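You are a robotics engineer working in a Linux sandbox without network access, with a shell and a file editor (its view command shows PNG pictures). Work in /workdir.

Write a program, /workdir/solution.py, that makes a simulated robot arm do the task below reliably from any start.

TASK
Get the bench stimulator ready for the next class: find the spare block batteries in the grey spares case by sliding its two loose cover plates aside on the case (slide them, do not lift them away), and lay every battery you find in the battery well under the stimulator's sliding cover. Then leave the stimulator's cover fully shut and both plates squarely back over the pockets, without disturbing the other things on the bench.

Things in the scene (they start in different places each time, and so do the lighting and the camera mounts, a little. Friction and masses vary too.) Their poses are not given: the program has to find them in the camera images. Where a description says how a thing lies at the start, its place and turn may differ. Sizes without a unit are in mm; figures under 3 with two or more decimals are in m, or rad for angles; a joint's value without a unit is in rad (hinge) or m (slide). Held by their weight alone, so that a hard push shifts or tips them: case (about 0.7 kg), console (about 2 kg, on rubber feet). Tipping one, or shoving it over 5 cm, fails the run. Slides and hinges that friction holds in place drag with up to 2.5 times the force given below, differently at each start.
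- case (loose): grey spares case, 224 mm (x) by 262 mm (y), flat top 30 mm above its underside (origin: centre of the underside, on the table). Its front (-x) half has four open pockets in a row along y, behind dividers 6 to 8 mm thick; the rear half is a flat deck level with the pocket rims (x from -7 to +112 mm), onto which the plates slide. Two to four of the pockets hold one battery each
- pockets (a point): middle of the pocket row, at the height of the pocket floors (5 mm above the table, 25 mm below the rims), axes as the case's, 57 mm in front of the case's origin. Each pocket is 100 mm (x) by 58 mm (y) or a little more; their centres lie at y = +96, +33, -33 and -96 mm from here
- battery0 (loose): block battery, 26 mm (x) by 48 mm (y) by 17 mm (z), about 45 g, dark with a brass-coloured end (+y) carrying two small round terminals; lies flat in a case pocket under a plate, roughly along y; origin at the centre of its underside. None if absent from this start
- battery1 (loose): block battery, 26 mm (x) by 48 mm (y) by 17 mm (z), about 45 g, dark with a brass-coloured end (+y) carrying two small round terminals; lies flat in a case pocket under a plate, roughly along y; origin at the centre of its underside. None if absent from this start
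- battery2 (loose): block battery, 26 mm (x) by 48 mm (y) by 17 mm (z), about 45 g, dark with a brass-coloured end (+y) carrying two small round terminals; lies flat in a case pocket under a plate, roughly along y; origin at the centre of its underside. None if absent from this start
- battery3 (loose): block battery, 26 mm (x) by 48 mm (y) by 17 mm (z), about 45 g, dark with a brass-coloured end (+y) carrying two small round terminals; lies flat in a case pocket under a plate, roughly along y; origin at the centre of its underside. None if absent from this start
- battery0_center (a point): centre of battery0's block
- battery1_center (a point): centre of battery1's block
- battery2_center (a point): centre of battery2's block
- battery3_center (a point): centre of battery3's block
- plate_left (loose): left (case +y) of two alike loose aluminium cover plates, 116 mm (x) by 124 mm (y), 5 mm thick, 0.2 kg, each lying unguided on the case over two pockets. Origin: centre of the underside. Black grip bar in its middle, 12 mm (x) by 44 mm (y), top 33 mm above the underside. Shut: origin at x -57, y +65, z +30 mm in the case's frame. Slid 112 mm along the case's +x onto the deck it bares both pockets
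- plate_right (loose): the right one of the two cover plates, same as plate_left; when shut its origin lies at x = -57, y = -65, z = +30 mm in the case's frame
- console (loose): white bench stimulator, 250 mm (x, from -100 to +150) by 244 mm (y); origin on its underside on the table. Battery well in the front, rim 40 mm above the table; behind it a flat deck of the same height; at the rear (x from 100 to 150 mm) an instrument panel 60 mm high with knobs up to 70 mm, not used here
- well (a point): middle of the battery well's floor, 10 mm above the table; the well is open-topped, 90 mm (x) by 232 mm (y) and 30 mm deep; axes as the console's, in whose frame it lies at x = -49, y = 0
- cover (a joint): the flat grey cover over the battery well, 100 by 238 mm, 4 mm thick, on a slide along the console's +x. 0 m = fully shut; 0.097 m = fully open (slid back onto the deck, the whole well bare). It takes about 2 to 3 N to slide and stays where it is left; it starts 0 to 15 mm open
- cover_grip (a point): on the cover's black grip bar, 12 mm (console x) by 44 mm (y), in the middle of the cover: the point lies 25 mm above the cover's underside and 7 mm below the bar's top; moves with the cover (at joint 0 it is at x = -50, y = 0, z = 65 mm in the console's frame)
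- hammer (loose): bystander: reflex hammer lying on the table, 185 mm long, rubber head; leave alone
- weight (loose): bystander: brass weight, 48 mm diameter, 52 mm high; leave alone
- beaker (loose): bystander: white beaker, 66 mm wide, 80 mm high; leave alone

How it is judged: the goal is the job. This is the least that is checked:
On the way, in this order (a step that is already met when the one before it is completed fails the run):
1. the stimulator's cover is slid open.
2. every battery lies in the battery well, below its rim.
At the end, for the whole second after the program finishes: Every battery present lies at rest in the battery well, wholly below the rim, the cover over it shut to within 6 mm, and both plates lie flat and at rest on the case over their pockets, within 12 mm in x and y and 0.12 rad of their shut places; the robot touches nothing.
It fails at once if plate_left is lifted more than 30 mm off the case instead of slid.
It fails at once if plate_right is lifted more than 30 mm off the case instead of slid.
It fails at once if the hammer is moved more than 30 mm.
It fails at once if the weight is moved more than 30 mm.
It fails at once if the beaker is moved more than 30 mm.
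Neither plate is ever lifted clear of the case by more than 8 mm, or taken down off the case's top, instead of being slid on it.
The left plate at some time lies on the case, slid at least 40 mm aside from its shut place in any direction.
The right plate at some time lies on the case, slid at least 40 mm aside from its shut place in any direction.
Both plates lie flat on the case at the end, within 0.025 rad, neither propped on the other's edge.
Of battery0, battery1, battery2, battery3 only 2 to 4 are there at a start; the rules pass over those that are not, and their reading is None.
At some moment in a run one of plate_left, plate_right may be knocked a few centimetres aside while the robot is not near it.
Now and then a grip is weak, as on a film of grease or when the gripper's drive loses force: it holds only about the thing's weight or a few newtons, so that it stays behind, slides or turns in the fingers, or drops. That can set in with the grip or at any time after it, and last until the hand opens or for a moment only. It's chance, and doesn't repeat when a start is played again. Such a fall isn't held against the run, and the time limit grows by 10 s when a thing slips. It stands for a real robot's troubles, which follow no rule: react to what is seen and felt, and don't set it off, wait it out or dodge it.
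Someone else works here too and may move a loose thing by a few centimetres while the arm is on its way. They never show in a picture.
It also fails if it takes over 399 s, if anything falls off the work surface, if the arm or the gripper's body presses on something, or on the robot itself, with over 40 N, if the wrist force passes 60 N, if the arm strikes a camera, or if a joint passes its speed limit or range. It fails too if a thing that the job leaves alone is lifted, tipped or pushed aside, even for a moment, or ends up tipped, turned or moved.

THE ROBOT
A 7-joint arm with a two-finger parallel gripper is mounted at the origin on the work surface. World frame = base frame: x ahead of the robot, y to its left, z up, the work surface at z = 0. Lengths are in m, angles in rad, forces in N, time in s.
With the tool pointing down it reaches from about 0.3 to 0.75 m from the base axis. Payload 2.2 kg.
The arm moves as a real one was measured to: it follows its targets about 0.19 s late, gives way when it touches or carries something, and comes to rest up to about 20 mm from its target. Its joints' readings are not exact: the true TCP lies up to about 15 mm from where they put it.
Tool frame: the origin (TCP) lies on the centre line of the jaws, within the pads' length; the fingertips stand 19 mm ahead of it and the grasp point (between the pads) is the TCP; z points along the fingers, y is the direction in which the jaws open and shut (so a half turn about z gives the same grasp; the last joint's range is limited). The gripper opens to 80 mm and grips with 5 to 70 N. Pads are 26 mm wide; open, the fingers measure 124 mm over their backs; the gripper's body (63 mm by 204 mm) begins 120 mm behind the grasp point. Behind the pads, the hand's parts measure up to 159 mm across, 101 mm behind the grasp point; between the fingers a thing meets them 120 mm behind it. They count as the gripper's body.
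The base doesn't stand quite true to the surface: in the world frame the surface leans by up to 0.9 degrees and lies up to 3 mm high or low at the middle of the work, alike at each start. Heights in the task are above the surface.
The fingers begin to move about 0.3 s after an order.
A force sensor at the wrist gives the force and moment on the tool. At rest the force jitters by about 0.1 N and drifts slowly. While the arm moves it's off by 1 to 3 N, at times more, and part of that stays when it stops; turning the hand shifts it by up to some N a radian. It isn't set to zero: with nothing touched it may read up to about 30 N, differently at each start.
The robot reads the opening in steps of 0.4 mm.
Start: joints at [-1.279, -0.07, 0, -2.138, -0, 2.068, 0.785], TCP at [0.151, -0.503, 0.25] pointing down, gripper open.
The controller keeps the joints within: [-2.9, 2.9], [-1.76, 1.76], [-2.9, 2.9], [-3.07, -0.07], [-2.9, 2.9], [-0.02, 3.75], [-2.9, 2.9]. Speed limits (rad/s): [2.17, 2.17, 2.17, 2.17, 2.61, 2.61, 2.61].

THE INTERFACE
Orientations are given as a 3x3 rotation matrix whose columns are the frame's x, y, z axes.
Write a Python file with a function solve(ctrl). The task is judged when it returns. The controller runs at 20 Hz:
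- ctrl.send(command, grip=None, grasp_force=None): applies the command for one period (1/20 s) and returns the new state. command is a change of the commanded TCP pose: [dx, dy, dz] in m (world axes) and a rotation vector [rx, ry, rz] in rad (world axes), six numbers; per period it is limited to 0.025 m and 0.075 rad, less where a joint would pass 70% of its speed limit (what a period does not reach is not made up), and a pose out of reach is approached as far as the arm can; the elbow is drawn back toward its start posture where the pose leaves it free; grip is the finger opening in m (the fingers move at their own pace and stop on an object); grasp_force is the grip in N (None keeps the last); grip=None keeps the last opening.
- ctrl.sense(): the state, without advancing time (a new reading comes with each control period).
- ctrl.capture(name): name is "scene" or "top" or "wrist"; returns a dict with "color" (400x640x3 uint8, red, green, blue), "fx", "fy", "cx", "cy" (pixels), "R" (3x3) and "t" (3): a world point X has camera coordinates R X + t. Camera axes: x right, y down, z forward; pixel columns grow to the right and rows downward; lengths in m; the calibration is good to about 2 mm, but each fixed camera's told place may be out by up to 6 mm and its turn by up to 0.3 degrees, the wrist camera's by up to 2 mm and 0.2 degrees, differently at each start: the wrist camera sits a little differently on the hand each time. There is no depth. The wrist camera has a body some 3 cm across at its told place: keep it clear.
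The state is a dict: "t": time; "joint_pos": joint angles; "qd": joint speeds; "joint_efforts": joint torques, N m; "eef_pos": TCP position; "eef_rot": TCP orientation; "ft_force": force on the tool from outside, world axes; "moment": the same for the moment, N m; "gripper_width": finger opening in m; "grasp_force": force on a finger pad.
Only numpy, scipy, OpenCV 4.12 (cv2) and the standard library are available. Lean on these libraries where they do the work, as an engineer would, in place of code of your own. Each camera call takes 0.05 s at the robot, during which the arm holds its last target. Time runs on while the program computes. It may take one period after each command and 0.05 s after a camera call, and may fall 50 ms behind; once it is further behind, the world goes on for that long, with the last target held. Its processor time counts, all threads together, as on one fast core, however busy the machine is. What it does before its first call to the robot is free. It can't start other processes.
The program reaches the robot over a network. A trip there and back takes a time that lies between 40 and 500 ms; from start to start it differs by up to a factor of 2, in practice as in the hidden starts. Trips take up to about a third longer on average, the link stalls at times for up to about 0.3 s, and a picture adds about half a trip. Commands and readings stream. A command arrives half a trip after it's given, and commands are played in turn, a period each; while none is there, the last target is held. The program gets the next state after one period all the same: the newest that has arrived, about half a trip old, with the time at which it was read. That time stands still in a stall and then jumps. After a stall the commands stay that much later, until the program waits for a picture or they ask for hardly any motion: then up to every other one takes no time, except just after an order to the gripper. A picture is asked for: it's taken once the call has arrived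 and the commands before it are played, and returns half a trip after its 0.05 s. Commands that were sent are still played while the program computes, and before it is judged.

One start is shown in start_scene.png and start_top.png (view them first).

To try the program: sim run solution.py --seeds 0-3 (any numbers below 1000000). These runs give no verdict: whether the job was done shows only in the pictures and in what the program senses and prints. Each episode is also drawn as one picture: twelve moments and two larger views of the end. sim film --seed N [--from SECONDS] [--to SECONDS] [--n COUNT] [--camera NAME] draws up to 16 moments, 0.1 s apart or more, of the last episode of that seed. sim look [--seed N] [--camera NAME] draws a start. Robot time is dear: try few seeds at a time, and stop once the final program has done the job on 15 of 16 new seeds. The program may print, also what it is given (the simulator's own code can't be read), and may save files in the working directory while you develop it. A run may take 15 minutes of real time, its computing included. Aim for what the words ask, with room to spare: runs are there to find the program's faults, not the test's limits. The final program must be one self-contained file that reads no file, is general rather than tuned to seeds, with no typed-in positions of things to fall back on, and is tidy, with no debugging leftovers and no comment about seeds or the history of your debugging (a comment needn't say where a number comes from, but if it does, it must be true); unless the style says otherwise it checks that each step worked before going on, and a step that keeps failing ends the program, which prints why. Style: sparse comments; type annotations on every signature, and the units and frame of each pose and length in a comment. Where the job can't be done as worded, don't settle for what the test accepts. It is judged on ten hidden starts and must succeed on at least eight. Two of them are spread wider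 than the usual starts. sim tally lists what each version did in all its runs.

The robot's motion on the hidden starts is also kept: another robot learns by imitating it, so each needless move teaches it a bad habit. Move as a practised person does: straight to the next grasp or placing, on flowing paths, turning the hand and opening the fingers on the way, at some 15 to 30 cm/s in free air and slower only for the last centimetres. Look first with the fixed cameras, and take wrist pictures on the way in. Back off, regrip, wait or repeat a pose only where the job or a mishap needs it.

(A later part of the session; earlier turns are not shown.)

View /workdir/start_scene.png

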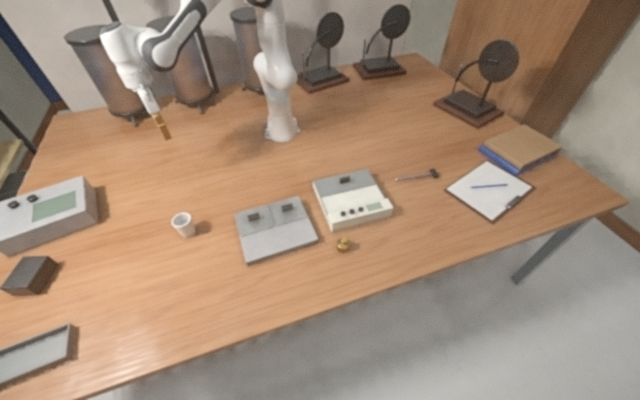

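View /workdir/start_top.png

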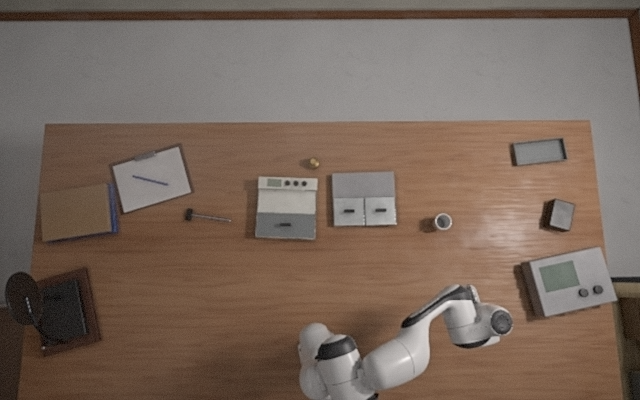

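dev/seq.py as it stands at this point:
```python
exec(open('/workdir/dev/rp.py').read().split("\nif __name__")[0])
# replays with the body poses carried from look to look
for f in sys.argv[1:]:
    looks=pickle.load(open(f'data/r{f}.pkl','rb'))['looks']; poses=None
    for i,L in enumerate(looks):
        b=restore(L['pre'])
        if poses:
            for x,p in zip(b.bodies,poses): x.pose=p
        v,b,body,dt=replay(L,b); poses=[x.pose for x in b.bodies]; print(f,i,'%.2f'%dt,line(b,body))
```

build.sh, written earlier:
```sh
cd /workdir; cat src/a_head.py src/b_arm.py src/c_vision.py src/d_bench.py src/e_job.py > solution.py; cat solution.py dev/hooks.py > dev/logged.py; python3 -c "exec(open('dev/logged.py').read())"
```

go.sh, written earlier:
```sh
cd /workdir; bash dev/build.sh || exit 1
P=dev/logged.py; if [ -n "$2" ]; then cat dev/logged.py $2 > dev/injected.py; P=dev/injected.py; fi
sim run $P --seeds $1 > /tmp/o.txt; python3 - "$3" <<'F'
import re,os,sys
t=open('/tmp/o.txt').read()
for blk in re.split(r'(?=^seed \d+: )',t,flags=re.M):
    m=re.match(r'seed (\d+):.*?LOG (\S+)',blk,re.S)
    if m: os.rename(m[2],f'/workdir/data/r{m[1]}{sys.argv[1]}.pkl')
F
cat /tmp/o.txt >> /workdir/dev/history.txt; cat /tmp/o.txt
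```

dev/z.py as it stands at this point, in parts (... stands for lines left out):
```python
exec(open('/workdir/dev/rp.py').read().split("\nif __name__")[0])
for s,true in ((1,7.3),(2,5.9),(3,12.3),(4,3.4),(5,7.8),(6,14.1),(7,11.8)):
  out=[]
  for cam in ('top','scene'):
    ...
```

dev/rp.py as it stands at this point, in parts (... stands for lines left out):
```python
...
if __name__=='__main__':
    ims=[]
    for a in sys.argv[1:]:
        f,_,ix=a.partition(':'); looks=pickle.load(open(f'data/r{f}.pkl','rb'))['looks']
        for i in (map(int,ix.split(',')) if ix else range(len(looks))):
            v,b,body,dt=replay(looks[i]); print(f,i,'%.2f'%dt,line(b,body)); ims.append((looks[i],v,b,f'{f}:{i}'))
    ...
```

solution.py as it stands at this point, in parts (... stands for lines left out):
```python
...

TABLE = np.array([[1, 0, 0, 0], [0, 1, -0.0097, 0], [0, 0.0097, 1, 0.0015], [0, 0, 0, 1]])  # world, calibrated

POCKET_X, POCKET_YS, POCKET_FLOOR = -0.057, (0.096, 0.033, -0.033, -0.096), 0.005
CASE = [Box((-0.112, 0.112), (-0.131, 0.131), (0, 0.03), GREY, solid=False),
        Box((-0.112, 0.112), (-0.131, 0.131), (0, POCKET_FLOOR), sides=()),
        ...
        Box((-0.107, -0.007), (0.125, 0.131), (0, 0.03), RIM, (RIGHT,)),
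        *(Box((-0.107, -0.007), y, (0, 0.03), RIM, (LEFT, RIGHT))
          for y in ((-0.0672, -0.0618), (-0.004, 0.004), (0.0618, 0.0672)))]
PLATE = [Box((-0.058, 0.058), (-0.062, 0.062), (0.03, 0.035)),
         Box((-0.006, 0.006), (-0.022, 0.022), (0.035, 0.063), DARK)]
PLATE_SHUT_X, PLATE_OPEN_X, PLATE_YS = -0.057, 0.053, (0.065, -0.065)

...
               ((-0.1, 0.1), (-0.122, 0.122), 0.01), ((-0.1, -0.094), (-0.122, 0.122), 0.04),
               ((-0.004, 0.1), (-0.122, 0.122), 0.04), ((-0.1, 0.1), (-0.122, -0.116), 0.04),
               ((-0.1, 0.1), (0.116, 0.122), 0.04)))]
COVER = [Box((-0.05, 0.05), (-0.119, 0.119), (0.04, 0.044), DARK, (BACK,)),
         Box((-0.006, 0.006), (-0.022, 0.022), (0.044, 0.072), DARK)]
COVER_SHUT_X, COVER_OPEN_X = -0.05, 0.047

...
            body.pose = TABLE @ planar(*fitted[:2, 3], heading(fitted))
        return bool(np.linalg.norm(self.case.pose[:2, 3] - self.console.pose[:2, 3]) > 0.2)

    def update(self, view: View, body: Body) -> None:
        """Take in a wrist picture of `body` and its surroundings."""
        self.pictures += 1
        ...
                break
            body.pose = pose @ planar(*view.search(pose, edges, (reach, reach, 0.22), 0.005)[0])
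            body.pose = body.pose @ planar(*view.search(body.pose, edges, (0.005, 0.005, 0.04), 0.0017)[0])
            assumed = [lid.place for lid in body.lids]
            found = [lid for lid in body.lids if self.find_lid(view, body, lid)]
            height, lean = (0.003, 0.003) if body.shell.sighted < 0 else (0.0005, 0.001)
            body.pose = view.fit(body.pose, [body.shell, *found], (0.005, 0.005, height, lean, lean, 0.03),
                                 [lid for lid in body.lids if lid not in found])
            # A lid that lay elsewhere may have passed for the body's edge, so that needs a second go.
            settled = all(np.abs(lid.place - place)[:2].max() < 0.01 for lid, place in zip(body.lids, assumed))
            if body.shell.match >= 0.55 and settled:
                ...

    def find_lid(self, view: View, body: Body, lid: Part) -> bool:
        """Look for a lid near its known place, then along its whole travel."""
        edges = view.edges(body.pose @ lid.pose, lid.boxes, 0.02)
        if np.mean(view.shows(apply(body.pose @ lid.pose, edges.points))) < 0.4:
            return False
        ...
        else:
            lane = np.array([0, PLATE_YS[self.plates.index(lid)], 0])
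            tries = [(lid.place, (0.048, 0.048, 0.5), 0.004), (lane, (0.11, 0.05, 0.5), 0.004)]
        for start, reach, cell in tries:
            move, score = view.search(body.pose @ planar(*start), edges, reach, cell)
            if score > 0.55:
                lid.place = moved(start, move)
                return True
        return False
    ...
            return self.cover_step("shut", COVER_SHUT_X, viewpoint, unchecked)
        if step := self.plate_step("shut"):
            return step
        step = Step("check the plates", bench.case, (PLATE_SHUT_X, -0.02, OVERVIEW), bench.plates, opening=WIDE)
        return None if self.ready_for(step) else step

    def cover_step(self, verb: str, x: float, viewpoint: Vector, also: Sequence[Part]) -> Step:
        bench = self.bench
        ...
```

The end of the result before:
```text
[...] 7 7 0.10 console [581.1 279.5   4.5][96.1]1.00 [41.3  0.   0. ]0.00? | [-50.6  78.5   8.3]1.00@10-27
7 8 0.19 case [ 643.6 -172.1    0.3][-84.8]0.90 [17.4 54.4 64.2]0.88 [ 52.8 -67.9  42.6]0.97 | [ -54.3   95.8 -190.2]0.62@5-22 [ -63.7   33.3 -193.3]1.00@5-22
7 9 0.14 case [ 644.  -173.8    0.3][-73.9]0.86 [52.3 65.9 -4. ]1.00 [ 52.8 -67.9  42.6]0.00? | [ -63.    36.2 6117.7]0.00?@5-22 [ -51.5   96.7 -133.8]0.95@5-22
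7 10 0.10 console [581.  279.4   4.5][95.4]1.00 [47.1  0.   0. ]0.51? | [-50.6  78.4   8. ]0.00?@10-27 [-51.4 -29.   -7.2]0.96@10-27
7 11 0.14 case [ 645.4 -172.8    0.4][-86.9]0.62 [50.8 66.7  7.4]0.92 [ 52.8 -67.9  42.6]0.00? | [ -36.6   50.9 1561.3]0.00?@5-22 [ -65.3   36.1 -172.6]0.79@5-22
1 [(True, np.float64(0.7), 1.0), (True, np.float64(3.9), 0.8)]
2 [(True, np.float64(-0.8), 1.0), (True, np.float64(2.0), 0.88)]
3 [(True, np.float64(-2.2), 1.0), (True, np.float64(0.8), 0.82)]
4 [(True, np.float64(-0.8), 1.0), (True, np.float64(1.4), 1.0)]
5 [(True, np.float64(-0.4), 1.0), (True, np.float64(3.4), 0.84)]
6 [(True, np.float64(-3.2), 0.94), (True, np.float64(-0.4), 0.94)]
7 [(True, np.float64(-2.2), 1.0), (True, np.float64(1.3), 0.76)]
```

```bash
cd /workdir; export OMP_NUM_THREADS=1; cat > dev/z.py <<'E'
exec(open('/workdir/dev/rp.py').read().split("\nif __name__")[0])
bar=COVER[1]; top=Box(bar.x,bar.y,bar.z,ANY)
cv=lambda cue,s: Box((-0.05, 0.05), (-0.119, 0.119), (0.04, 0.044),cue,s)
VAR={'bar':[bar],'bar+top':[bar,top],'anyback':[cv(ANY,(BACK,)),bar],'anyback+top':[cv(ANY,(BACK,)),bar,top],'both':[cv(ANY,(FRONT,BACK)),bar]}
print(list(VAR))
for f in ('2','3','6','7'):
  for i,L in enumerate(pickle.load(open(f'data/r{f}.pkl','rb'))['looks']):
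    if L['body']!='console': continue
    v,b,body,_=replay(L); o=[]
    for bx in VAR.values():
        e=v.edges(body.pose@b.cover.pose,bx,.02); xs=np.arange(-.052,.052,.002); sc=np.array([v.search(body.pose@planar(x,0,0),e,(0,0,0),.002)[1] for x in xs]); k=sc.argmax()
        o.append('%4.0f %.2f/%.2f'%(xs[k]*1e3,sc[k],sc[abs(xs-xs[k])>.005].max()))
    print(f,'%2d'%i,'vis %.2f'%np.mean(v.shows(apply(body.pose@b.cover.pose,v.edges(body.pose@b.cover.pose,[bar],.02).points))),' | '.join(o))
E
python3 dev/z.py
```

```text
['bar', 'bar+top', 'anyback', 'anyback+top', 'both']
2  0 vis 1.00  -44 0.69/0.35 |  -44 0.75/0.37 |  -44 0.75/0.39 |  -44 0.77/0.28 |  -44 0.80/0.36
2  4 vis 0.00  -18 0.01/0.00 |  -18 0.04/0.01 |   48 0.51/0.13 |   48 0.39/0.10 |   48 0.43/0.29
2  6 vis 0.50   48 0.69/0.22 |   48 0.70/0.35 |   48 0.79/0.32 |   48 0.77/0.29 |   48 0.69/0.49
2  8 vis 1.00   48 0.79/0.33 |   48 0.83/0.55 |   48 0.88/0.31 |   48 0.88/0.45 |   48 0.77/0.46
2  9 vis 1.00   48 0.68/0.34 |   48 0.82/0.56 |   48 0.77/0.36 |   48 0.84/0.45 |   48 0.68/0.50
2 10 vis 1.00   48 0.80/0.38 |   48 0.75/0.42 |   48 0.58/0.47 |   48 0.63/0.36 |   48 0.66/0.38
2 12 vis 1.00  -50 0.69/0.20 |  -50 0.76/0.33 |  -50 0.79/0.42 |  -50 0.80/0.29 |  -50 0.75/0.37
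2 14 vis 1.00   48 0.81/0.36 |   48 0.82/0.43 |   48 0.74/0.48 |   48 0.77/0.37 |   48 0.77/0.42
3  0 vis 1.00  -38 0.74/0.30 |  -38 0.77/0.39 |  -38 0.82/0.43 |  -38 0.81/0.31 |  -38 0.82/0.41
3  5 vis 0.00  -46 0.00/0.00 |  -42 0.01/0.00 |   48 0.58/0.35 |   48 0.45/0.24 |   48 0.61/0.45
3  7 vis 0.83   48 0.95/0.39 |   48 0.95/0.62 |   48 0.94/0.53 |   48 0.95/0.50 |   48 0.88/0.65
3  9 vis 1.00   48 1.00/0.47 |   48 1.00/0.72 |   48 0.97/0.42 |   48 0.98/0.58 |   48 0.93/0.53
3 11 vis 1.00   48 0.97/0.43 |   48 0.99/0.67 |   48 0.95/0.53 |   48 0.97/0.53 |   48 0.89/0.64
3 12 vis 1.00   48 0.96/0.59 |   48 0.91/0.77 |   48 0.94/0.43 |   48 0.91/0.63 |   48 0.83/0.55
3 13 vis 1.00   48 0.74/0.42 |   48 0.79/0.45 |   48 0.70/0.29 |   48 0.76/0.35 |   48 0.56/0.40
6  0 vis 1.00  -38 0.59/0.45 |  -38 0.73/0.52 |  -36 0.62/0.42 |  -36 0.75/0.40 |  -36 0.71/0.40
6  4 vis 0.00  -28 0.06/0.02 |  -32 0.23/0.11 |   38 0.51/0.39 |   38 0.39/0.30 |   38 0.55/0.38
6  6 vis 0.50   48 0.67/0.41 |   48 0.69/0.47 |   38 0.67/0.58 |   38 0.62/0.59 |   38 0.68/0.61
7  0 vis 1.00  -38 0.59/0.35 |  -38 0.67/0.39 |  -38 0.73/0.45 |  -38 0.74/0.32 |  -38 0.79/0.41
7  4 vis 0.00  -40 0.00/0.00 |  -50 0.00/0.00 |   48 0.53/0.29 |   48 0.41/0.20 |   48 0.53/0.34
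7  7 vis 0.83   48 0.82/0.48 |   48 0.85/0.63 |   48 0.81/0.40 |   48 0.83/0.47 |   48 0.73/0.54
7 10 vis 1.00   48 0.94/0.63 |   48 0.97/0.81 |   48 0.87/0.43 |   48 0.91/0.63 |   48 0.79/0.54
```

```bash
cd /workdir; export OMP_NUM_THREADS=1; python3 - <<'E'
exec(open('dev/ed.py').read())
sub(B,"POCKET_X, POCKET_YS",'''
def grip_bar(low: float, high: float) -> list[Box]:
    """A black grip bar between two heights (m): its silhouette and its top face."""
    x, y = (-0.006, 0.006), (-0.022, 0.022)
    return [Box(x, y, (low, high), DARK), Box(x, y, (high, high), solid=False)]


POCKET_X, POCKET_YS''')
sub(B,'''(0.03, 0.035)),
         Box((-0.006, 0.006), (-0.022, 0.022), (0.035, 0.063), DARK)]''','''(0.03, 0.035)), *grip_bar(0.035, 0.063)]''')
sub(B,'''(0.04, 0.044), DARK, (BACK,)),
         Box((-0.006, 0.006), (-0.022, 0.022), (0.044, 0.072), DARK)]''','''(0.04, 0.044), sides=(BACK,)), *grip_bar(0.044, 0.072)]''')
between(B,"        edges = view.edges(body.pose @ lid.pose","        for start, reach",'''        if lid is self.cover:  # its long edges are too easily taken for shadows
            boxes, tries = lid.boxes[1:], [(np.array([-0.001, 0, 0]), (0.05, 0, 0), 0.002)]
        else:
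            lane = np.array([0, PLATE_YS[self.plates.index(lid)], 0])
            boxes, tries = lid.boxes, [(lid.place, (0.048, 0.048, 0.5), 0.004), (lane, (0.11, 0.05, 0.5), 0.004)]
        edges = view.edges(body.pose @ lid.pose, boxes, 0.02)
        if np.mean(view.shows(apply(body.pose @ lid.pose, edges.points))) < 0.45:
            return False
''')
sub(B,"            if score > 0.55:\n                lid.place","            if score > 0.5:\n                lid.place")
between(B,"            assumed = [lid","            # A lid that",'''            play = (0.005, 0.005, 0.003, 0.003, 0.003, 0.03)
            if body.shell.sighted >= 0:
                play = (0.005, 0.005, 0.0005, 0.001, 0.001, 0.03)
                shift = apply(body.pose, edges.points) - apply(pose, edges.points)
                if reach < 0.1 and np.linalg.norm(shift, axis=1).mean() < 0.0065:  # it has stayed put
                    body.pose, play = pose, (0.001, 0.001, 0.0005, 0.001, 0.001, 0.003)
            assumed = [lid.place for lid in body.lids]
            found = [lid for lid in body.lids if self.find_lid(view, body, lid)]
            body.pose = view.fit(body.pose, [body.shell, *found], play, [lid for lid in body.lids if lid not in found])
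''')
sub(B,"    def update(self",'''    def check_cover(self, view: View) -> None:
        """Note it if a fixed camera shows the cover plainly ajar."""
        console, place = self.console, self.cover.place
        edges = console.edges(view, [console.shell], 0.02)
        move, score = view.search(console.pose, edges, (0.04, 0.04, 0.12), 0.004)
        pose = view.fit(console.pose @ planar(*move), [console.shell], (0.005, 0.005, 0, 0, 0, 0.03), console.lids)
        move, bar_score = view.search(pose @ self.cover.pose, view.edges(pose @ self.cover.pose, COVER[:2], 0.02),
                                      (0.04, 0, 0), 0.002)
        if min(score, bar_score) > 0.7 and move[0] > 0.007:
            self.cover.place = place + move

    def update(self''')
sub(J,'''        step = Step("check the plates", bench.case, (PLATE_SHUT_X, -0.02, OVERVIEW), bench.plates, opening=WIDE)
        return None if self.ready_for(step) else step
''','''        step = Step("check the plates", bench.case, (PLATE_SHUT_X, 0, OVERVIEW), bench.plates, opening=WIDE)
        if not self.ready_for(step):
            return step
        bench.check_cover(View(self.ctrl.capture("top")))
        return self.next_step() if bench.cover.place[0] > cover_x else None
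''')
E
bash dev/build.sh; python3 dev/seq.py 2 3 6 7 | sed 's/\[ *9\.[0-9] *-*[0-9]\.[0-9]* */[/; s/|.*//' | head -60;  bash dev/go.sh 6-9
```

```text
2 0 0.09 console [ 540.  -286.1   -0.9][   0.2    0.  -138.8]0.98 [-44.2   0.    0. ]0.86 
2 1 0.13 case [643.1 219.9   0.3][   0.     0.  -131.9]0.87 [-56.7  66.6   2.6]0.95 [-55.9 -64.7  20. ]0.96 
2 2 0.12 case [643.  221.2   0.4][   0.     0.  -131.5]0.82 [-57.2  65.5   1.2]0.96 [ 53. -65.   0.]0.00? 
2 3 0.59 case [639.6 221.2   0.5][   0.1   -0.  -124.8]0.79 [58.3 63.2  3.4]0.93 [ 56.  -69.9 -19.1]0.95 
2 4 0.06 console [ 540.5 -285.    -0.8][   0.2    0.  -138.8]0.83 [42.3  0.   0. ]0.00? 
2 5 0.15 case [640.7 220.9   0.6][   0.1   -0.1 -124.3]0.70 [51.  64.1  8.6]0.00? [ 55.7 -66.6 -11. ]1.00 
2 6 0.07 console [ 540.5 -286.6   -0.8][   0.3   -0.  -139.6]0.92 [48.8  0.   0. ]0.81 
2 7 0.10 case [641.  221.2   1. ][   0.    -0.1 -123.8]0.66 [57.3 64.8 -0.6]0.94 [ 50.4 -66.7  -1.1]0.00? 
2 8 0.08 console [ 540.6 -287.    -0.9][   0.3    0.1 -140.1]0.90 [48.9  0.   0. ]0.75 
2 9 0.09 console [ 540.4 -286.9   -0.8][   0.3    0.  -139.9]0.96 [48.9  0.   0. ]0.70 
2 10 0.08 console [ 540.7 -286.    -0.8][   0.4    0.  -139.3]0.95 [47.4  0.   0. ]0.92 
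2 11 0.11 case [640.4 221.3   1.1][   0.    -0.1 -123.8]0.66 [50.  63.8 -2. ]0.00? [ 33.6 -52.  -45.4]0.93 
2 12 0.04 console [ 540.1 -286.9   -0.8][   0.4    0.1 -139.4]0.94 [-49.5   0.    0. ]0.91 
2 13 0.04 case [640.6 221.7   1.2][  -0.    -0.1 -124.1]0.78 [ 56.1  69.1 -68.2]0.00? [ 32.8 -54.4 -43.4]0.00? 
2 14 0.10 console [ 540.3 -286.8   -0.7][   0.5    0.  -139. ]0.97 [47.5  0.   0. ]0.91 
2 15 0.07 case [640.5 221.5   1.4][  -0.    -0.  -123.9]0.63 [ 56.1  69.1 -68.2]0.00? [ 33.3 -53.8 -44.1]0.88 
2 16 0.07 case [640.2 221.7   1.5][   0.    -0.1 -123.2]0.72 [ 56.7  69.5 -50.2]0.90 [-57. -65.   0.]0.00? 
2 17 0.10 case [641.1 220.7   1.8][  -0.1   -0.  -123.3]0.66 [-52.2  70.    5.2]0.98 [-52.9 -62.8  -2.1]0.95 
3 0 0.09 console [561.7 280.    4.6][-103. ]1.00 [-37.8   0.    0. ]0.91 
3 1 0.14 case [ 544.3 -292.9   -2.1][22.3]1.00 [-59.3  64.3  -3. ]1.00 [-56.  -65.8  -0.7]0.92 
3 2 0.35 case [ 543.4 -295.1   -2.1][35. ]0.75 [53. 65.  0.]0.00? [-55.8 -63.1 -17.9]1.00 
3 3 0.19 case [ 542.4 -295.5   -2.2][33.9]0.66 [54.5 66.9 -5.4]0.95 [ 53. -65.   0.]0.00? 
3 4 0.25 case [ 542.6 -295.2   -2.3][31.3]0.69 [54.6 66.9 -8.6]0.95 [ 54.3 -63.1  14.2]0.00? 
3 5 0.07 console [562.  279.5   4.7][-103.8]1.00 [42.6  0.   0. ]0.00? 
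3 6 0.18 case [ 547.4 -291.1   -2.3][68.8]0.59 [ 51.7  74.1 -88.8]1.00 [ 54.3 -63.4  16.7]0.00? 
3 7 0.12 console [562.1 280.    4.7][-104.3]1.00 [48.1  0.   0. ]0.88 
3 8 0.36 case [ 543.4 -293.7   -2.3][28.2]0.62 [ 53.   78.7 -43.4]0.98 [ 54.3 -63.4  16.7]0.00? 
3 9 0.10 console [562.2 279.9   4.7][-104.3]1.00 [48.2  0.   0. ]0.73 
3 10 0.20 case [ 543.6 -294.7   -1.8][28.1]0.81 [ 53.1  78.7 -41.1]0.00? [ 44.2 -44.1 -40.7]0.97 
3 11 0.12 console [562.  280.    4.7][-104.7]1.00 [48.1  0.   0. ]0.86 
3 12 0.17 console [562.7 280.1   4.7][-103.8]1.00 [48.7  0.   0. ]0.71 
3 13 0.17 console [562.2 280.1   4.9][-103.5]1.00 [47.5  0.   0. ]0.94 
3 14 0.14 case [ 542.9 -294.6   -1.5][26.3]0.61 [ 53.2  80.5 -55.7]0.95 [ 44.8 -44.3 -32.8]0.96 
3 15 0.12 case [ 542.3 -294.6   -1.3][26.7]0.79 [ 52.6  79.2 -43.2]0.88 [-57. -65.   0.]0.00? 
3 16 0.14 case [ 543.7 -294.5   -1.2][26. ]0.87 [-56.6  63.   -2.6]0.89 [-56.6 -67.5 -10.9]0.90 
6 0 0.06 console [ 514.7 -220.2    1. ][-53. ]1.00 [-36.1   0.    0. ]0.91 
6 1 0.09 case [484.6 285.5   5.2][-39.3]0.98 [-57.  65.   0.]0.00? [-52.7 -63.7 -12.6]0.93 
6 2 0.14 case [485.1 286.5   5.1][-40. ]0.85 [-58.7  63.7 -12.4]0.99 [ 53. -65.   0.]0.00? 
6 3 0.21 case [484.2 285.8   5. ][-40.2]0.74 [55.6 64.3 -0.6]0.99 [ 53. -65.   0.]0.00? 
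6 4 0.07 console [ 515.6 -218.6    1. ][-53.6]0.81 [42.9  0.   0. ]0.00? 
6 5 0.41 case [485.9 285.5   4.9][-28.7]0.64 [51.2 65.   2.4]0.00? [ 51.  -66.2  -8.8]0.92 
6 6 0.10 console [ 515.7 -219.7    1. ][-53.8]1.00 [47.1  0.   0. ]0.85 
7 0 0.07 console [580.5 279.3   4.4][98.2]1.00 [-38.5   0.    0. ]0.93 
7 1 0.14 case [ 644.8 -172.5   -0.1][-83.2]1.00 [-56.8  64.4  -4.1]0.97 [-56.8 -66.2  18. ]0.93 
7 2 0.35 case [ 642.9 -178.7   -0.2][-72.9]0.65 [53. 65.  0.]0.00? [-56.6 -59.8   6.2]0.98 
7 3 0.20 case [ 642.3 -176.4   -0.6][-74.2]0.59 [54.3 67.4 -5.1]0.94 [ 53. -65.   0.]0.00? 
7 4 0.07 console [581.1 278.9   4.6][97.8]1.00 [41.3  0.   0. ]0.00? 
7 5 0.23 case [ 643.8 -174.5   -0.6][-75.6]0.55 [17.8 56.7 57.9]1.00? [ 53.7 -64.3  16. ]0.00? 
7 6 0.13 case [ 643.9 -174.2   -0.4][-76.2]0.59 [16.8 54.7 61. ]0.00? [ 51.4 -67.5  26.9]0.94 
7 7 0.11 console [581.1 279.4   4.7][97. ]1.00 [48.7  0.   0. ]0.76 
7 8 0.22 case [ 644.  -172.8   -0.3][-76.5]0.85 [17.6 54.9 57.4]0.93 [ 51.8 -70.5  28.7]0.98 
7 9 0.14 case [ 643.4 -173.4   -0.2][-75.6]0.77 [52.9 65.6 -3. ]1.00 [ 52.8 -67.9  42.6]0.00? 
7 10 0.11 console [581.  279.3   4.6][96.8]1.00 [48.8  0.   0. ]0.76 
7 11 0.15 case [ 643.9 -173.1   -0.3][-76.2]0.58 [53.2 66.6 -3.3]0.95 [ 52.8 -67.9  42.6]0.00? 
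7 12 0.32 case [ 645.5 -173.6   -0.5][-85.5]0.72 [50.2 67.   5.3]0.95 [ 52.8 -67.9  42.6]0.00? 
7 13 0.10 case [ 644.6 -173.3   -0.1][-85.1]0.66 [51.5 66.8  4.5]0.95 [ 52.8 -67.9  42.6]0.00? 
7 14 0.14 case [ 643.3 -173.7    0.2][-84.9]0.84 [51.7 66.7  4.4]0.97 [ 51.7 -68.6  39.1]0.94 
7 15 0.19 case [ 643.7 -174.3    0.6][-83.9]0.71 [52.3 67.3  4.1]0.94 [ 52.6 -67.8  41.6]0.92 
7 16 0.14 case [ 643.7 -173.5    0.9][-84.4]0.71 [52.2 66.8  3.5]0.97 [ 52.2 -67.6  42. ]0.00? 
7 17 0.16 case [ 643.1 -173.9    1.1][-84.6]0.82 [51.6 66.9  5.3]0.90 [ 51.7 -67.8  39.7]0.94 
seed 6: ran (71.34 s, 0.49 s of it while the program computed)
  peaks (forces smoothed over 0.04 s; joint_speed as a share of its limit): {'wrist_N': 8.01, 'joint_speed': 0.52}; upsets: ['plate_left knocked at 22.5 s']
  printed:
      3.6 look0 console [ 514.7 -220.2    1. ][  9.2   0.5 -53. ]1.00 [-36.1   0.    0. ]0.89 |
    5.8 grasp err[-1.  -0.3 -2.3] w10.3 F[-5.4 12.   0.8] True
    7.6 release err[-4.4  0.1  0.2] w10.6 F[-11.6  13.1   4. ] 
      10.3 look1 case [484.7 285.4   5. ][  9.7  -0.2 -39.4]0.97 [-57.  65.   0.]0.00? [-52.7 -63.7 -13. ]0.93 |
    12.8 grasp err[-1.3 -1.6 -2.2] w10.3 F[-6.  11.7  3.6] True
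    14.6 release err[ 0.5 -0.7  1.7] w10.3 F[-6.1 12.2  2.4] 
      16.6 look2 case [485.2 286.5   5. ][  9.7  -0.2 -40. ]0.85 [-58.7  63.7 -12.7]1.00 [ 53. -65.   0.]0.93? | [-59.4 -95.5 -25.9]0.94@5-22
    19.0 grasp err[ 0.1 -0.5 -1.5] w10.3 F[-5.8 12.3  1.5] True
    20.9 release err[ 1.2 -1.3  1.7] w10.3 F[-5.8 11.9  2.4] 
      22.4 look3 case [484.3 285.8   4.9][  9.8  -0.3 -40.2]0.73 [55.4 64.2  0.5]0.99 [ 53. -65.   0.]0.93? | [-58.1 -95.3 -18.5]0.90@5-22 [-62.4  96.8  68.5]1.00@5-22 [-64.1  33.2  97.5]1.00@5-22
    24.8 grasp err[-1.3 -1.  -1.9] w24.1 F[-5.4 12.2  1.6] True
      28.0 look4 console [ 515.6 -219.     1.1][  9.2   0.4 -53.8]0.86 [47.  0.  0.]0.89? |
    29.7 release err[-4.7  0.7 -1.6] w25.5 F[-5.4 12.4  1.9] 
      32.1 look5 case [485.8 285.8   4.8][  9.8  -0.4 -26.2]0.60 [55.4 64.2  0.5]0.99? [ 51.1 -66.6 -10.7]0.97 | [-64.1  33.2  97.5]1.00?@5-22 [-61.2 -93.7 -38.3]1.00@5-22
    34.4 grasp err[-3.  -2.3 -1.2] w23.7 F[-5.5 12.1  2.2] True
      37.0 look6 console [ 515.6 -219.8    1. ][  9.2   0.4 -54. ]1.00 [47.  0.  0.]0.89? | [-52.9  86.6   7.3]1.00@10-27
    38.7 release err[-4.2  1.1 -0.6] w23.7 F[-5.9 12.5  2.5] 
      41.8 look7 case [484.9 285.    4.8][  9.7  -0.5 -37.1]0.67 [ 65.8 126.1  16.3]0.88 [ 51.1 -66.6 -10.7]0.97? | [-65.2  34.6 105.4]0.96@5-22
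    44.0 grasp err[-2.1 -2.3 -2.4] w24.1 F[-5.7 11.7  3.5] True
      47.4 look8 console [ 515.7 -220.     1.1][  9.2   0.4 -53.3]1.00 [47.  0.  0.]0.92 | [-53.   86.4  10.3]1.00@10-27 [-52.4  29.5   7.5]1.00@10-27
    49.3 release err[-3.6  1.1 -0.7] w24.1 F[-6.1 12.6  4. ] 
      50.9 look9 console [ 515.2 -220.     1. ][  9.1   0.4 -52.9]1.00 [47.  0.  0.]0.86 | [-53.   86.4  10.3]1.00?@10-27 [-52.4  29.8   3.3]1.00@10-27 [-51.5 -26.2  13.6]1.00@10-27
    53.2 grasp err[-2.2  0.7 -3.3] w10.6 F[-4.5 12.7  0.1] True
    55.0 release err[ 3.7 -0.5 -0.4] w10.6 F[ 1.  12.1 -1.2] 
      57.7 look10 case [483.9 285.3   4.9][  9.7  -0.4 -37.4]0.70 [ 65.8 126.1  16.3]0.88? [ 54.  -65.8  -1.3]0.90 |
    59.8 grasp err[-0.7 -0.9 -3.5] w10.6 F[-5.8 12.   2.8] True
    61.7 release err[2.  1.1 1.4] w10.6 F[-5.6 13.   2.6] 
      63.6 look11 case [483.8 285.1   5. ][  9.7  -0.4 -37. ]0.82 [ 67.3 126.6  12.3]0.93 [-57. -65.   0.]0.90? |
    65.7 grasp err[ 0.3 -0.1 -3.9] w10.6 F[-5.6 12.2  1.9] True
    67.8 release err[2.7 2.2 1.1] w10.6 F[-5.2 12.9  2.4] 
      69.4 look12 case [485.  286.4   5.4][  9.7  -0.4 -37.4]0.93 [-55.2  66.1   7. ]1.00 [-55.4 -64.3   7.6]0.98 |
    Done: the batteries are in the well, the cover and both plates are shut.
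    LOG /workdir/data/run_18677_1799221067.pkl
seed 7: ran (99.16 s, 0.92 s of it while the program computed)
  peaks (forces smoothed over 0.04 s; joint_speed as a share of its limit): {'wrist_N': 17.59, 'joint_speed': 0.55}; upsets: ['plate_left knocked at 30.2 s']
  printed:
      4.9 look0 console [580.6 279.3   4.4][ 9.5 -0.6 98.4]1.00 [-38.4   0.    0. ]0.91 |
    7.3 grasp err[ 1.  -0.3 -4.3] w10.6 F[ 2.6 -9.1  0.4] True
    9.2 release err[-3.4 -0.7  0.3] w10.6 F[ -4.2 -10.3   3.3] 
      11.8 look1 case [ 644.8 -172.4   -0.2][  9.5   0.2 -82.8]1.00 [-56.8  64.3  -6.3]0.97 [-56.8 -66.2  18.3]0.93 |
    14.2 grasp err[-1.  -0.2 -2.7] w10.6 F[ 2.1 -9.4  1.5] True
    16.2 release err[-0.3  0.4  1.9] w10.6 F[ 1.4 -8.9  2.5] 
      18.1 look2 case [ 642.9 -178.2   -0.3][  9.5   0.1 -72.2]0.66 [53. 65.  0.]0.97? [-56.7 -60.3   5.3]0.95 | [ -63.5   39.6 -191.9]0.96@5-22
    20.5 grasp err[-1.6 -0.5 -3.5] w10.6 F[ 2.1 -9.   1.4] True
    22.5 release err[-0.5  0.4  1.8] w10.6 F[ 1.7 -8.9  2.5] 
      24.3 look3 case [ 643.8 -172.9   -0. ][  9.4   0.1 -63.8]0.60 [ 53.5  63.9 -14.3]0.93 [ 53. -65.   0.]0.95? | [ -64.5   34.1 -202.3]0.96@5-22 [ -50.4   96.  -135. ]0.88@5-22 [-59.2 -33.7 -24.8]1.00@5-22 [ -59.4  -95.7 -186.6]0.92@5-22
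    26.8 grasp err[-2.   1.1 -1.9] w24.1 F[ 2.1 -9.2  1. ] True
      30.0 look4 console [581.4 278.6   4.6][ 9.5 -0.6 98.2]0.96 [47.  0.  0.]0.91? |
    31.6 release err[-0.7 -0.8  0.1] w24.1 F[ 2.  -9.3  2.6] 
      34.5 look5 case [ 644.5 -172.4   -0.2][  9.4   0.1 -64.6]0.65 [ 53.5  63.9 -14.3]0.93? [ 53. -65.   0.]0.95? | [ -59.4  -95.7 -186.6]0.92?@5-22 [ -53.1   96.8 -254.1]0.79@5-22 [-57.9 -29.8  31.4]0.92@5-22
    37.1 grasp err[ 4.8 -0.  24.9] w45.0 F[-1.7 -8.5 17.8] False
      38.7 look6 case [ 644.7 -172.5   -0.1][  9.4   0.1 -65.4]0.89 [19.5 50.8 62.2]0.91? [ 53. -65.   0.]0.95? | [ -59.4  -95.7 -186.6]0.92?@5-22 [ -53.3   97.  -250.7]0.75@5-22 [-58.3 -32.9  80.9]0.92@5-22
      39.9 look7 case [ 644.8 -172.6    0. ][  9.5   0.1 -66.2]0.73 [19.7 51.  63.8]0.85 [ 50.1 -74.5  15.1]0.92 | [ -59.4  -95.7 -186.6]0.92?@5-22 [-58.3 -32.9  80.9]0.92?@5-22 [ -53.2   97.5 -207.9]0.75@5-22
    42.3 grasp err[-0.8 -1.4 -3.8] w10.6 F[ 2.1 -9.2  0.9] True
    43.7 release err[-0.8 -0.5 -0.1] w10.6 F[ 1.5 -9.2  0.9] 
      45.5 look8 case [ 644.7 -173.3    0.2][  9.5   0.1 -66.2]0.81 [51.5 64.4 11. ]1.00 [ 50.1 -74.5  15.1]0.92? | [ -59.4  -95.7 -186.6]0.92?@5-22 [-58.3 -32.9  80.9]0.92?@5-22 [ -51.4   96.3 -135.4]1.00@5-22
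    47.9 grasp err[-2.2  0.8 -2.1] w24.1 F[ 2.3 -9.2  1.4] True
      50.6 look9 console [581.2 279.4   4.6][ 9.4 -0.6 97.3]1.00 [48.8  0.   0. ]0.78 | [-50.3  83.2  -0.7]1.00@10-27
    52.3 release err[-1.2 -1.   0.1] w24.1 F[ 1.8 -9.9  2.6] 
      55.4 look10 case [ 644.  -173.     0.2][  9.5   0.  -66.4]0.56 [52.2 64.9 13.9]0.92 [ 50.1 -74.5  15.1]0.92? | [-58.3 -32.8  14.9]0.96@5-22 [ -58.7  -94.8 -182.1]0.92@5-22
    57.9 grasp err[-2.2  0.4 -2.1] w24.1 F[ 1.9 -8.7  3.9] True
      60.9 look11 console [581.1 279.4   4.6][ 9.4 -0.7 97.2]1.00 [48.8  0.   0. ]0.75 | [-50.3  83.2  -0.7]1.00?@10-27 [-50.8  27.8   1.5]1.00@10-27
    62.5 release err[-1.9 -1.4 -0. ] w24.1 F[ 1.6 -9.8  2.8] 
      65.7 look12 case [ 643.9 -172.9    0.2][  9.5  -0.1 -66.3]0.58 [52.2 64.9 13.9]0.92? [ 50.8 -69.2  16.7]0.84 | [ -58.8  -94.6 -227.6]0.92@5-22
    68.1 grasp err[-1.6 -0.2 -2.2] w24.1 F[ 1.9 -9.3  3.4] True
      71.1 look13 console [580.8 279.3   4.6][ 9.4 -0.7 96.9]1.00 [48.7  0.   0. ]0.74 | [-50.3  83.2  -0.7]1.00?@10-27 [-50.8  27.8   1.5]1.00?@10-27 [-51.6 -29.1   0.7]1.00@10-27
    72.8 release err[-2.4 -1.5 -0.1] w24.1 F[ 1.2 -9.8  3.3] 
      74.4 look14 console [581.  279.7   4.5][ 9.4 -0.6 97.5]1.00 [48.9  0.   0. ]0.74 | [-50.3  83.2  -0.7]1.00?@10-27 [-50.8  27.8   1.5]1.00?@10-27 [-51.5 -29.4   3.7]1.00@10-27 [-52.1 -85.4  -9.3]1.00@10-27
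    76.9 grasp err[-0.6 -1.5 -3.8] w10.6 F[ 1.4 -9.8  2. ] True
    79.0 release err[ 5.9  0.9 -0.3] w10.6 F[ 8.5 -8.6 -0.9] 
      81.6 look15 case [ 644.5 -172.7    0.2][  9.4  -0.1 -67.4]0.81 [52.6 65.1  8.6]0.90 [ 50.8 -69.2  16.7]0.84? |
    83.9 grasp err[-0.5 -0.2 -4.6] w10.6 F[ 1.8 -9.2  2.6] True
    85.9 release err[ 3.3 -1.1  1. ] w10.6 F[ 2.8 -9.4  2.7] 
      87.7 look16 case [ 643.1 -171.5    0.3][  9.3  -0.1 -69. ]0.70 [-52.2  54.8 -12.9]0.88 [ 51.7 -69.5  21.7]0.80 |
      89.3 look17 case [ 643.5 -172.1    0.3][  9.4  -0.1 -68.6]0.70 [-53.5  61.9   0.9]0.93 [ 51.7 -69.5  21.7]0.80? |
      90.9 look18 case [ 642.8 -172.8    0.4][  9.3  -0.1 -69.2]0.80 [-53.5  61.9   0.9]0.93? [ 52.  -72.7  24.5]0.94 |
    93.5 grasp err[-0.2 -0.1 -2.5] w10.6 F[ 2.2 -9.   2.1] True
    95.5 release err[ 2.8 -3.5  1. ] w10.6 F[ 2.8 -9.5  2.4] 
      97.1 look19 case [ 642.8 -172.9    0.5][  9.3  -0.1 -69.4]0.65 [-53.4  63.4   1.8]0.96 [-55.1 -68.   -2.1]1.00 |
    Done: the batteries are in the well, the cover and both plates are shut.
    LOG /workdir/data/run_18678_1799221140.pkl
seed 8: ran (88.62 s, 1.38 s of it while the program computed)
  peaks (forces smoothed over 0.04 s; joint_speed as a share of its limit): {'wrist_N': 8.15, 'joint_speed': 0.37}; upsets: ['console was moved 16 mm at 3.2 s', 'plate_right knocked at 15.6 s']
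  printed:
      3.4 look0 console [ 467.3 -158.1    0.5][  9.3   0.1 -39.6]1.00 [-42.1   0.    0. ]0.82 |
    5.5 grasp err[-0.4 -0.3 -1.3] w10.3 F[1.8 1.9 7.6] True
    7.2 release err[-4.1 -0.1  0.1] w10.6 F[-4.2  2.  11.1] 
      9.2 look1 case [500.8 218.7   2.6][ 9.7 -0.6 82.4]0.78 [-57.  65.   0.]0.00? [-58.9 -63.2  -6.2]0.98 |
    11.4 grasp err[-1.4 -1.6 -1.6] w10.6 F[0.3 0.9 8.7] True
    13.3 release err[ 0.4 -0.6  1.7] w10.6 F[-0.1  1.1  9. ] 
      15.0 look2 case [500.8 220.    2.5][ 9.7 -0.6 82.2]0.82 [-57.2  64.1 -10.1]0.96 [ 53. -65.   0.]0.98? | [ -60.7  -96.7 -180.6]0.88@5-22
    17.0 grasp err[-0.9 -1.  -1.9] w10.6 F[0.3 1.1 8.2] True
    18.9 release err[ 0.5 -0.5  1.7] w10.6 F[-0.1  1.1  9. ] 
      20.3 look3 case [497.5 218.    2.6][ 9.7 -0.5 72.3]0.83 [54.9 75.1 49.3]1.00 [-14.4 -63.7  15.3]0.59 | [ -60.7  -96.7 -180.6]0.88?@5-22 [-54.2  95.9 177.9]1.00@5-22 [ -61.8   36.6 -175.9]0.96@5-22
    23.6 release err[-1.5 -0.6 -1.8] w0.4 F[0.3 1.2 8.3] 
    23.6 grasp err[-1.5 -0.6 -1.8] w0.4 F[0.3 1.2 8.3] False
      24.7 look4 case [497.5 218.    2.6][ 9.7 -0.5 72.3]0.54? [54.9 75.1 49.3]0.78? [-14.4 -63.7  15.3]0.49? | [ -60.7  -96.7 -180.6]0.88?@5-22 [-54.2  95.9 177.9]1.00?@5-22 [ -61.6   34.6 -193.2]0.92@5-22
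      25.5 look5 case [497.5 218.    2.6][ 9.7 -0.5 72.3]0.65? [54.9 75.1 49.3]0.78? [-14.4 -63.7  15.3]0.34? | [ -60.7  -96.7 -180.6]0.88?@5-22 [-54.2  95.9 177.9]1.00?@5-22 [ -61.3   34.2 -192.2]0.96@5-22
      26.6 look6 case [500.4 218.6   2.6][ 9.7 -0.5 82.7]0.74 [54.9 75.1 49.3]0.78? [-65.1 -45.9 -55.5]0.58 | [-54.2  95.9 177.9]1.00?@5-22 [ -61.3   34.2 -192.2]0.96?@5-22 [ -56.   -92.5 -143.2]0.71@35-52
    29.7 release err[-1.9  0.2 -0.7] w0.4 F[0.3 1.2 8.2] 
    29.7 grasp err[-1.9  0.2 -0.7] w0.4 F[0.3 1.2 8.2] False
      30.8 look7 case [499.9 218.2   2.7][ 9.7 -0.5 83. ]0.65 [54.2 75.6 39.7]0.88 [ -65.2    4.  -539.5]0.41? | [-54.2  95.9 177.9]1.00?@5-22 [ -67.8   32.9 -192.2]0.70@35-61 [ -60.4  -80.  -167.9]0.83@35-52
      31.7 look8 case [493.7 285.4   3.4][ 9.6 -0.5 85. ]0.57 [53.6 75.1 40.4]0.88? [-60.3  54.2  71.7]0.48? | [-54.2  95.9 177.9]1.00?@5-22 [ -67.8   32.9 -192.2]0.70?@35-61 [ -63.9  -32.  -205. ]1.00@5-22 [-63.4 -99.5  42.7]0.96@5-22
    33.8 grasp err[-2.6 -2.1 -1.1] w24.1 F[0.4 1.  8.2] True
      36.1 look9 console [ 467.6 -157.1    0.5][  9.3   0.1 -40.1]0.83 [47.  0.  0.]0.82? |
    37.6 release err[-5.2  0.8 -0.9] w24.1 F[0.2 1.  7.5] 
      39.7 look10 case [493.9 285.5   3.4][ 9.6 -0.5 85.2]0.56 [53.6 75.1 40.4]0.88? [-60.3  54.2  71.7]0.48? | [-54.2  95.9 177.9]1.00?@5-22 [ -67.8   32.9 -192.2]0.70?@35-61 [-63.3 -99.3  44.8]1.00@5-22
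    41.9 grasp err[-3.3 -2.2 -1.3] w24.1 F[0.3 1.2 8.3] True
      44.2 look11 console [ 467.6 -158.5    0.4][  9.3   0.1 -41.1]0.98 [47.  0.  0.]0.82? | [-54.6  85.6  -5.4]1.00@10-27
    45.8 release err[-5.1  1.2 -0.8] w24.1 F[0.3 1.2 7.8] 
      48.6 look12 case [505.2 221.9   2.8][  9.6  -0.8 116. ]0.64 [ 55.7 -25.1 226.6]0.89? [-30.7   7.6 399.5]0.21? | [-57.9  96.3 137.4]0.88@5-22
    50.7 grasp err[-1.1 -1.6 -1.4] w24.1 F[ 0.1  0.8 11.2] True
      53.6 look13 console [ 467.8 -158.8    0.4][  9.3   0.1 -41.1]1.00 [37.  0.  0.]0.34? | [-54.5  85.2   1.5]0.96@10-27 [-54.5  28.8  -3.6]1.00@10-27
    55.3 release err[-5.3  2.2 -0.9] w24.1 F[-0.5  1.9 11. ] 
      57.0 look14 console [ 467.7 -158.7    0.6][  9.3   0.  -41.1]1.00 [47.2  0.   0. ]0.85 | [-54.5  85.2   1.5]0.96?@10-27 [-54.6  29.2   3. ]1.00@10-27 [-59.5 -26.4   1.9]1.00@10-27
      58.3 look15 console [ 468.2 -160.1    0.6][  9.3   0.  -41.1]0.96 [47.2  0.   0. ]0.85? | [-54.5  85.2   1.5]0.96?@10-27 [-54.6  29.2   3. ]1.00?@10-27 [-59.5 -26.4   1.9]1.00?@10-27
      59.8 look16 console [ 467.1 -158.4    0.7][  9.2  -0.  -41.1]1.00 [47.  0.  0.]0.89 | [-54.7  85.4 -16.5]1.00@10-27 [-54.6  28.4   2.3]0.96@10-27 [-59.6 -26.2  -6.1]0.92@10-27
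      61.4 look17 case [505.2 221.9   2.8][  9.6  -0.8 116. ]0.92? [ 55.7 -25.1 226.6]1.00? [-30.7   7.6 399.5]0.36? | [ -67.   -95.6 -209.8]0.92@5-22
    64.1 grasp err[-2.7 -1.8 -1.5] w24.1 F[ 0.1  0.8 10.7] True
      66.6 look18 console [ 467.8 -159.1    0.7][  9.2  -0.1 -41. ]1.00 [47.1  0.   0. ]0.84 | [-55.3  85.8  16.3]0.92?@10-27 [-54.3  28.5   6.1]0.96@10-27 [-59.2 -26.4 -11.1]1.00@10-27
    68.2 release err[-4.4  1.7 -1.1] w24.1 F[0.3 1.3 9.2] 
      69.4 look19 console [ 467.8 -158.8    0.8][  9.2  -0.2 -40.2]1.00 [47.1  0.   0. ]0.81 | [-55.3  85.8  16.3]0.92?@10-27 [-54.3  28.5   6.1]0.96?@10-27 [-59.4 -26.1  -0.9]1.00@10-27 [-53.5 -81.9  -0.7]0.96@10-27
    71.7 grasp err[-0.   2.9 -2.1] w10.3 F[1.2 2.9 7.5] True
    73.5 release err[ 3.1 -0.1 -0.1] w10.6 F[4.8 1.8 4.1] 
      75.9 look20 case [505.2 221.9   2.8][  9.6  -0.8 116. ]0.66? [ 55.7 -25.1 226.6]0.53? [-30.7   7.6 399.5]0.35? |
      76.7 look21 case [499.5 219.7   3. ][ 9.6 -0.5 78.3]0.64 [ 55.7 -25.1 226.6]0.53? [-11.7  38.3  46.1]0.41? |
      77.5 look22 case [500.  218.2   3.1][ 9.6 -0.5 79.1]0.75 [ 83.7 -56.6 239.1]1.00? [ -8.5  46.5 147.6]0.30? |
      78.5 look23 case [499.1 218.6   3.2][ 9.6 -0.5 79.4]0.68 [ 83.7 -56.6 239.1]1.00? [-10.9  67.3 172.8]0.41? |
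      79.4 look24 case [499.8 218.4   3.3][ 9.5 -0.4 79.2]0.66 [ 83.7 -56.6 239.1]1.00? [-11.3  67.8 164.5]0.44? |
      80.2 look25 case [500.  218.1   3.4][ 9.5 -0.4 79.3]0.62 [ 83.7 -56.6 239.1]1.00? [-11.   68.4 189.4]0.44? |
      81.1 look26 case [499.3 218.5   3.5][ 9.5 -0.4 79.8]0.65 [ 83.  -56.  233.3]0.96 [-11.   68.9 159.3]0.41? |
      81.9 look27 case [499.8 218.4   3.7][ 9.4 -0.4 79.3]0.64 [ 83.4 -56.4 235.2]1.00 [-11.   68.6 193.1]0.45? |
      82.8 look28 case [500.3 218.9   3.9][ 9.4 -0.4 79. ]0.73 [ 83.4 -56.4 235.2]1.00? [-11.7  67.9 161.1]0.40? |
      83.7 look29 case [499.3 219.4   4. ][ 9.4 -0.4 79.5]0.56 [ 83.4 -56.4 235.2]1.00? [-11.   69.2 124.5]0.43? |
      84.5 look30 case [499.9 219.1   4.3][ 9.3 -0.4 78.9]0.75 [ 83.3 -56.8 235.4]0.92 [-10.9  70.   88.3]0.53? |
      85.4 look31 case [500.2 218.9   4.5][ 9.2 -0.3 79.2]0.78 [ 83.3 -56.8 235.4]0.92? [-10.6  68.4 126.3]0.45? |
      86.4 look32 case [499.7 219.9   4.5][ 9.2 -0.4 79. ]0.63 [ 82.5 -56.7 232.1]0.91 [-12.1  70.2  70.2]0.50? |
      87.2 look33 case [504.6 223.1   4.7][  9.2  -0.6 125.3]0.62 [ 82.5 -56.7 232.1]0.91? [-12.9  67.6  19.2]0.48? |
    Stopped: cannot see well enough to shut the right plate
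    LOG /workdir/data/run_18680_1799221143.pkl
seed 9: ran (95.47 s, 0.59 s of it while the program computed)
  peaks (forces smoothed over 0.04 s; joint_speed as a share of its limit): {'wrist_N': 17.98, 'joint_speed': 0.49}; upsets: ['console was moved 22 mm at 4.0 s', 'plate_right knocked at 39.2 s']
  printed:
      4.3 look0 console [467.4 259.7   4.3][  9.5  -0.7 124.5]1.00 [-37.4   0.    0. ]0.92 |
    6.7 grasp err[-0.9 -1.5 -2.3] w10.6 F[-5.8 -3.6 -5.8] True
    8.4 release err[-4.7 -0.8  0.3] w10.6 F[-12.8  -4.3  -4.5] 
      11.3 look1 case [ 609.1 -293.5   -1.8][ 9.4 -0.5 78.1]0.96 [-57.   64.9 -15.2]0.97 [-54.1 -59.7 -10. ]0.87 |
    13.7 grasp err[-1.5  0.2 -1.4] w10.6 F[-6.  -3.4 -5.9] True
    15.6 release err[-0.8  0.9  1.8] w10.6 F[-6.1 -3.1 -6. ] 
      17.4 look2 case [ 607.9 -295.    -1.9][ 9.5 -0.6 93.9]0.76 [53. 65.  0.]0.97? [-54.2 -62.6 -17.3]0.97 | [-50.9  36.7 139.7]1.00@5-22
    19.7 grasp err[-2.  -0.1 -4.2] w10.6 F[-5.5 -3.2 -7.2] True
    21.6 release err[-0.7  1.7  1.8] w10.6 F[-6.2 -2.8 -5.8] 
      23.4 look3 case [ 607.  -295.1   -2. ][ 9.5 -0.7 92.9]0.58 [ 55.5  67.  -13.8]0.96 [ 53. -65.   0.]0.97? | [-51.1  36.8 142.8]0.96@5-22 [-51.8  97.7 -93.8]0.96@5-22 [-49.2 -30.5 167.5]0.96@5-22 [-66.5 -94.  -27.3]0.92@5-22
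    25.8 grasp err[-1.7  1.3 -1.4] w24.1 F[-5.6 -3.2 -5.9] True
      29.4 look4 console [467.6 259.2   4.2][  9.5  -0.7 123.9]0.69 [47.  0.  0.]0.92? |
    31.1 release err[-2.1 -2.8 -1. ] w24.1 F[-6.5 -4.3 -3.5] 
      34.4 look5 case [ 607.9 -294.5   -2.1][ 9.5 -0.8 91.9]0.59 [ 56.1  66.2 -13. ]0.90 [ 53. -65.   0.]0.97? | [-66.5 -94.  -27.3]0.92?@5-22 [-51.2  96.8 -83.2]1.00@5-22 [-48.2 -31.8 145.7]0.96@5-22
    36.7 grasp err[-2.1  0.4 -1.4] w24.1 F[-6.1 -3.1 -4.4] True
      39.9 look6 console [467.5 259.4   4.2][  9.5  -0.6 123.4]1.00 [48.4  0.   0. ]0.65 | [-50.9  81.4   9. ]1.00@10-27
    41.6 release err[-2.3 -2.6 -1. ] w24.1 F[-6.8 -4.4 -3.5] 
      45.2 look7 case [ 608.4 -294.8   -2. ][ 9.4 -0.8 90.9]0.68 [ 53.9  74.6 -93.9]0.84 [ 53. -65.   0.]0.97? | [-48.6 -31.3 164.2]0.92@5-22 [-66.1 -94.8 -27.8]0.92@5-22
    47.7 grasp err[ 0.6 -0.4 22.5] w45.0 F[-9.2 -1.5  8.6] False
      49.2 look8 case [ 607.6 -295.4   -2. ][ 9.5 -0.9 90.3]0.62 [ 54.4  76.6 -89.7]0.93 [ 53. -65.   0.]0.97? | [-66.1 -94.8 -27.8]0.92?@5-22 [-48.7 -29.6 143.4]0.96@5-22
    51.9 grasp err[ 0.5 -0.7 23.2] w45.0 F[-8.7 -1.7  5.7] False
      53.3 look9 case [ 607.4 -295.5   -2.2][ 9.5 -0.9 89.3]0.64 [ 54.5  76.6 -89. ]0.90 [ 53. -65.   0.]0.97? | [-66.1 -94.8 -27.8]0.92?@5-22 [-48.4 -29.9 134.6]0.88@5-22
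    55.8 grasp err[-2.7  0.5  0.8] w23.7 F[-6.2 -2.9 -4.5] True
      59.2 look10 console [467.4 259.4   4.1][  9.4  -0.6 123.3]1.00 [47.1  0.   0. ]0.83 | [-50.9  81.4   9. ]1.00?@10-27 [-51.   26.2   4.5]1.00@10-27
    61.0 release err[-2.6 -2.5 -1.2] w23.7 F[-6.  -3.7 -5.5] 
      64.6 look11 case [ 608.2 -295.2   -2. ][ 9.5 -1.  88.8]0.70 [ 54.5  76.6 -89. ]0.90? [ 41.8 -51.1 -79. ]0.83 | [-65.9 -94.3 -36.4]1.00@5-22
    67.0 grasp err[-1.2  0.7 -1.2] w24.1 F[-5.5 -3.4 -4.1] True
      70.4 look12 console [467.7 259.2   4. ][  9.5  -0.5 123.1]1.00 [49.1  0.   0. ]0.78 | [-50.9  81.4   9. ]1.00?@10-27 [-51.   26.2   4.5]1.00?@10-27 [-51.  -29.5   1. ]1.00@10-27
    72.2 release err[-3.7 -2.9 -1.4] w24.1 F[-7.8 -4.5 -3.1] 
      73.7 look13 console [468.3 258.9   4.3][  9.4  -0.6 123.7]1.00 [49.2  0.   0. ]0.76 | [-50.9  81.4   9. ]1.00?@10-27 [-51.   26.2   4.5]1.00?@10-27 [-51.1 -29.1   5. ]1.00@10-27 [-52.6 -85.7   2.6]1.00@10-27
    76.3 grasp err[-2.9 -2.2 -3.7] w10.6 F[-5.5 -3.2 -7.5] True
    78.3 release err[ 3.1  0.8 -0.2] w10.6 F[ -0.   -2.2 -10.2] 
      81.7 look14 case [ 607.7 -293.6   -2. ][ 9.5 -0.9 80.8]0.64 [ 53.3  71.1 -79.4]0.88 [ 42.6 -52.5 -71.2]0.90 |
    84.0 grasp err[-0.5 -0.3 -5.5] w10.6 F[-5.9 -3.4 -6.5] True
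    85.9 release err[ 2.7 -3.8  1.1] w10.6 F[-5.2 -4.1 -5.6] 
      87.8 look15 case [ 607.1 -294.    -1.8][ 9.5 -0.9 81.3]0.75 [ 53.6  75.9 -86.4]0.90 [-57. -65.   0.]0.90? |
    90.0 grasp err[-0.6  0.3 -3.3] w10.6 F[-5.6 -3.3 -7.3] True
    92.0 release err[ 2.7 -3.1  1.1] w10.6 F[-5.1 -3.5 -5.8] 
      93.5 look16 case [ 607.3 -293.1   -1.6][ 9.5 -0.9 80.4]0.68 [-53.5  60.   -0.9]0.91 [-53.  -69.9  -0.9]0.96 |
    Done: the batteries are in the well, the cover and both plates are shut.
    LOG /workdir/data/run_18679_1799221138.pkl
seed 6 drawn, picture: /workdir/pics/film_35_6.png
seed 7 drawn, picture: /workdir/pics/film_35_7.png
seed 8 drawn, picture: /workdir/pics/film_35_8.png
seed 9 drawn, picture: /workdir/pics/film_35_9.png
4 run
```

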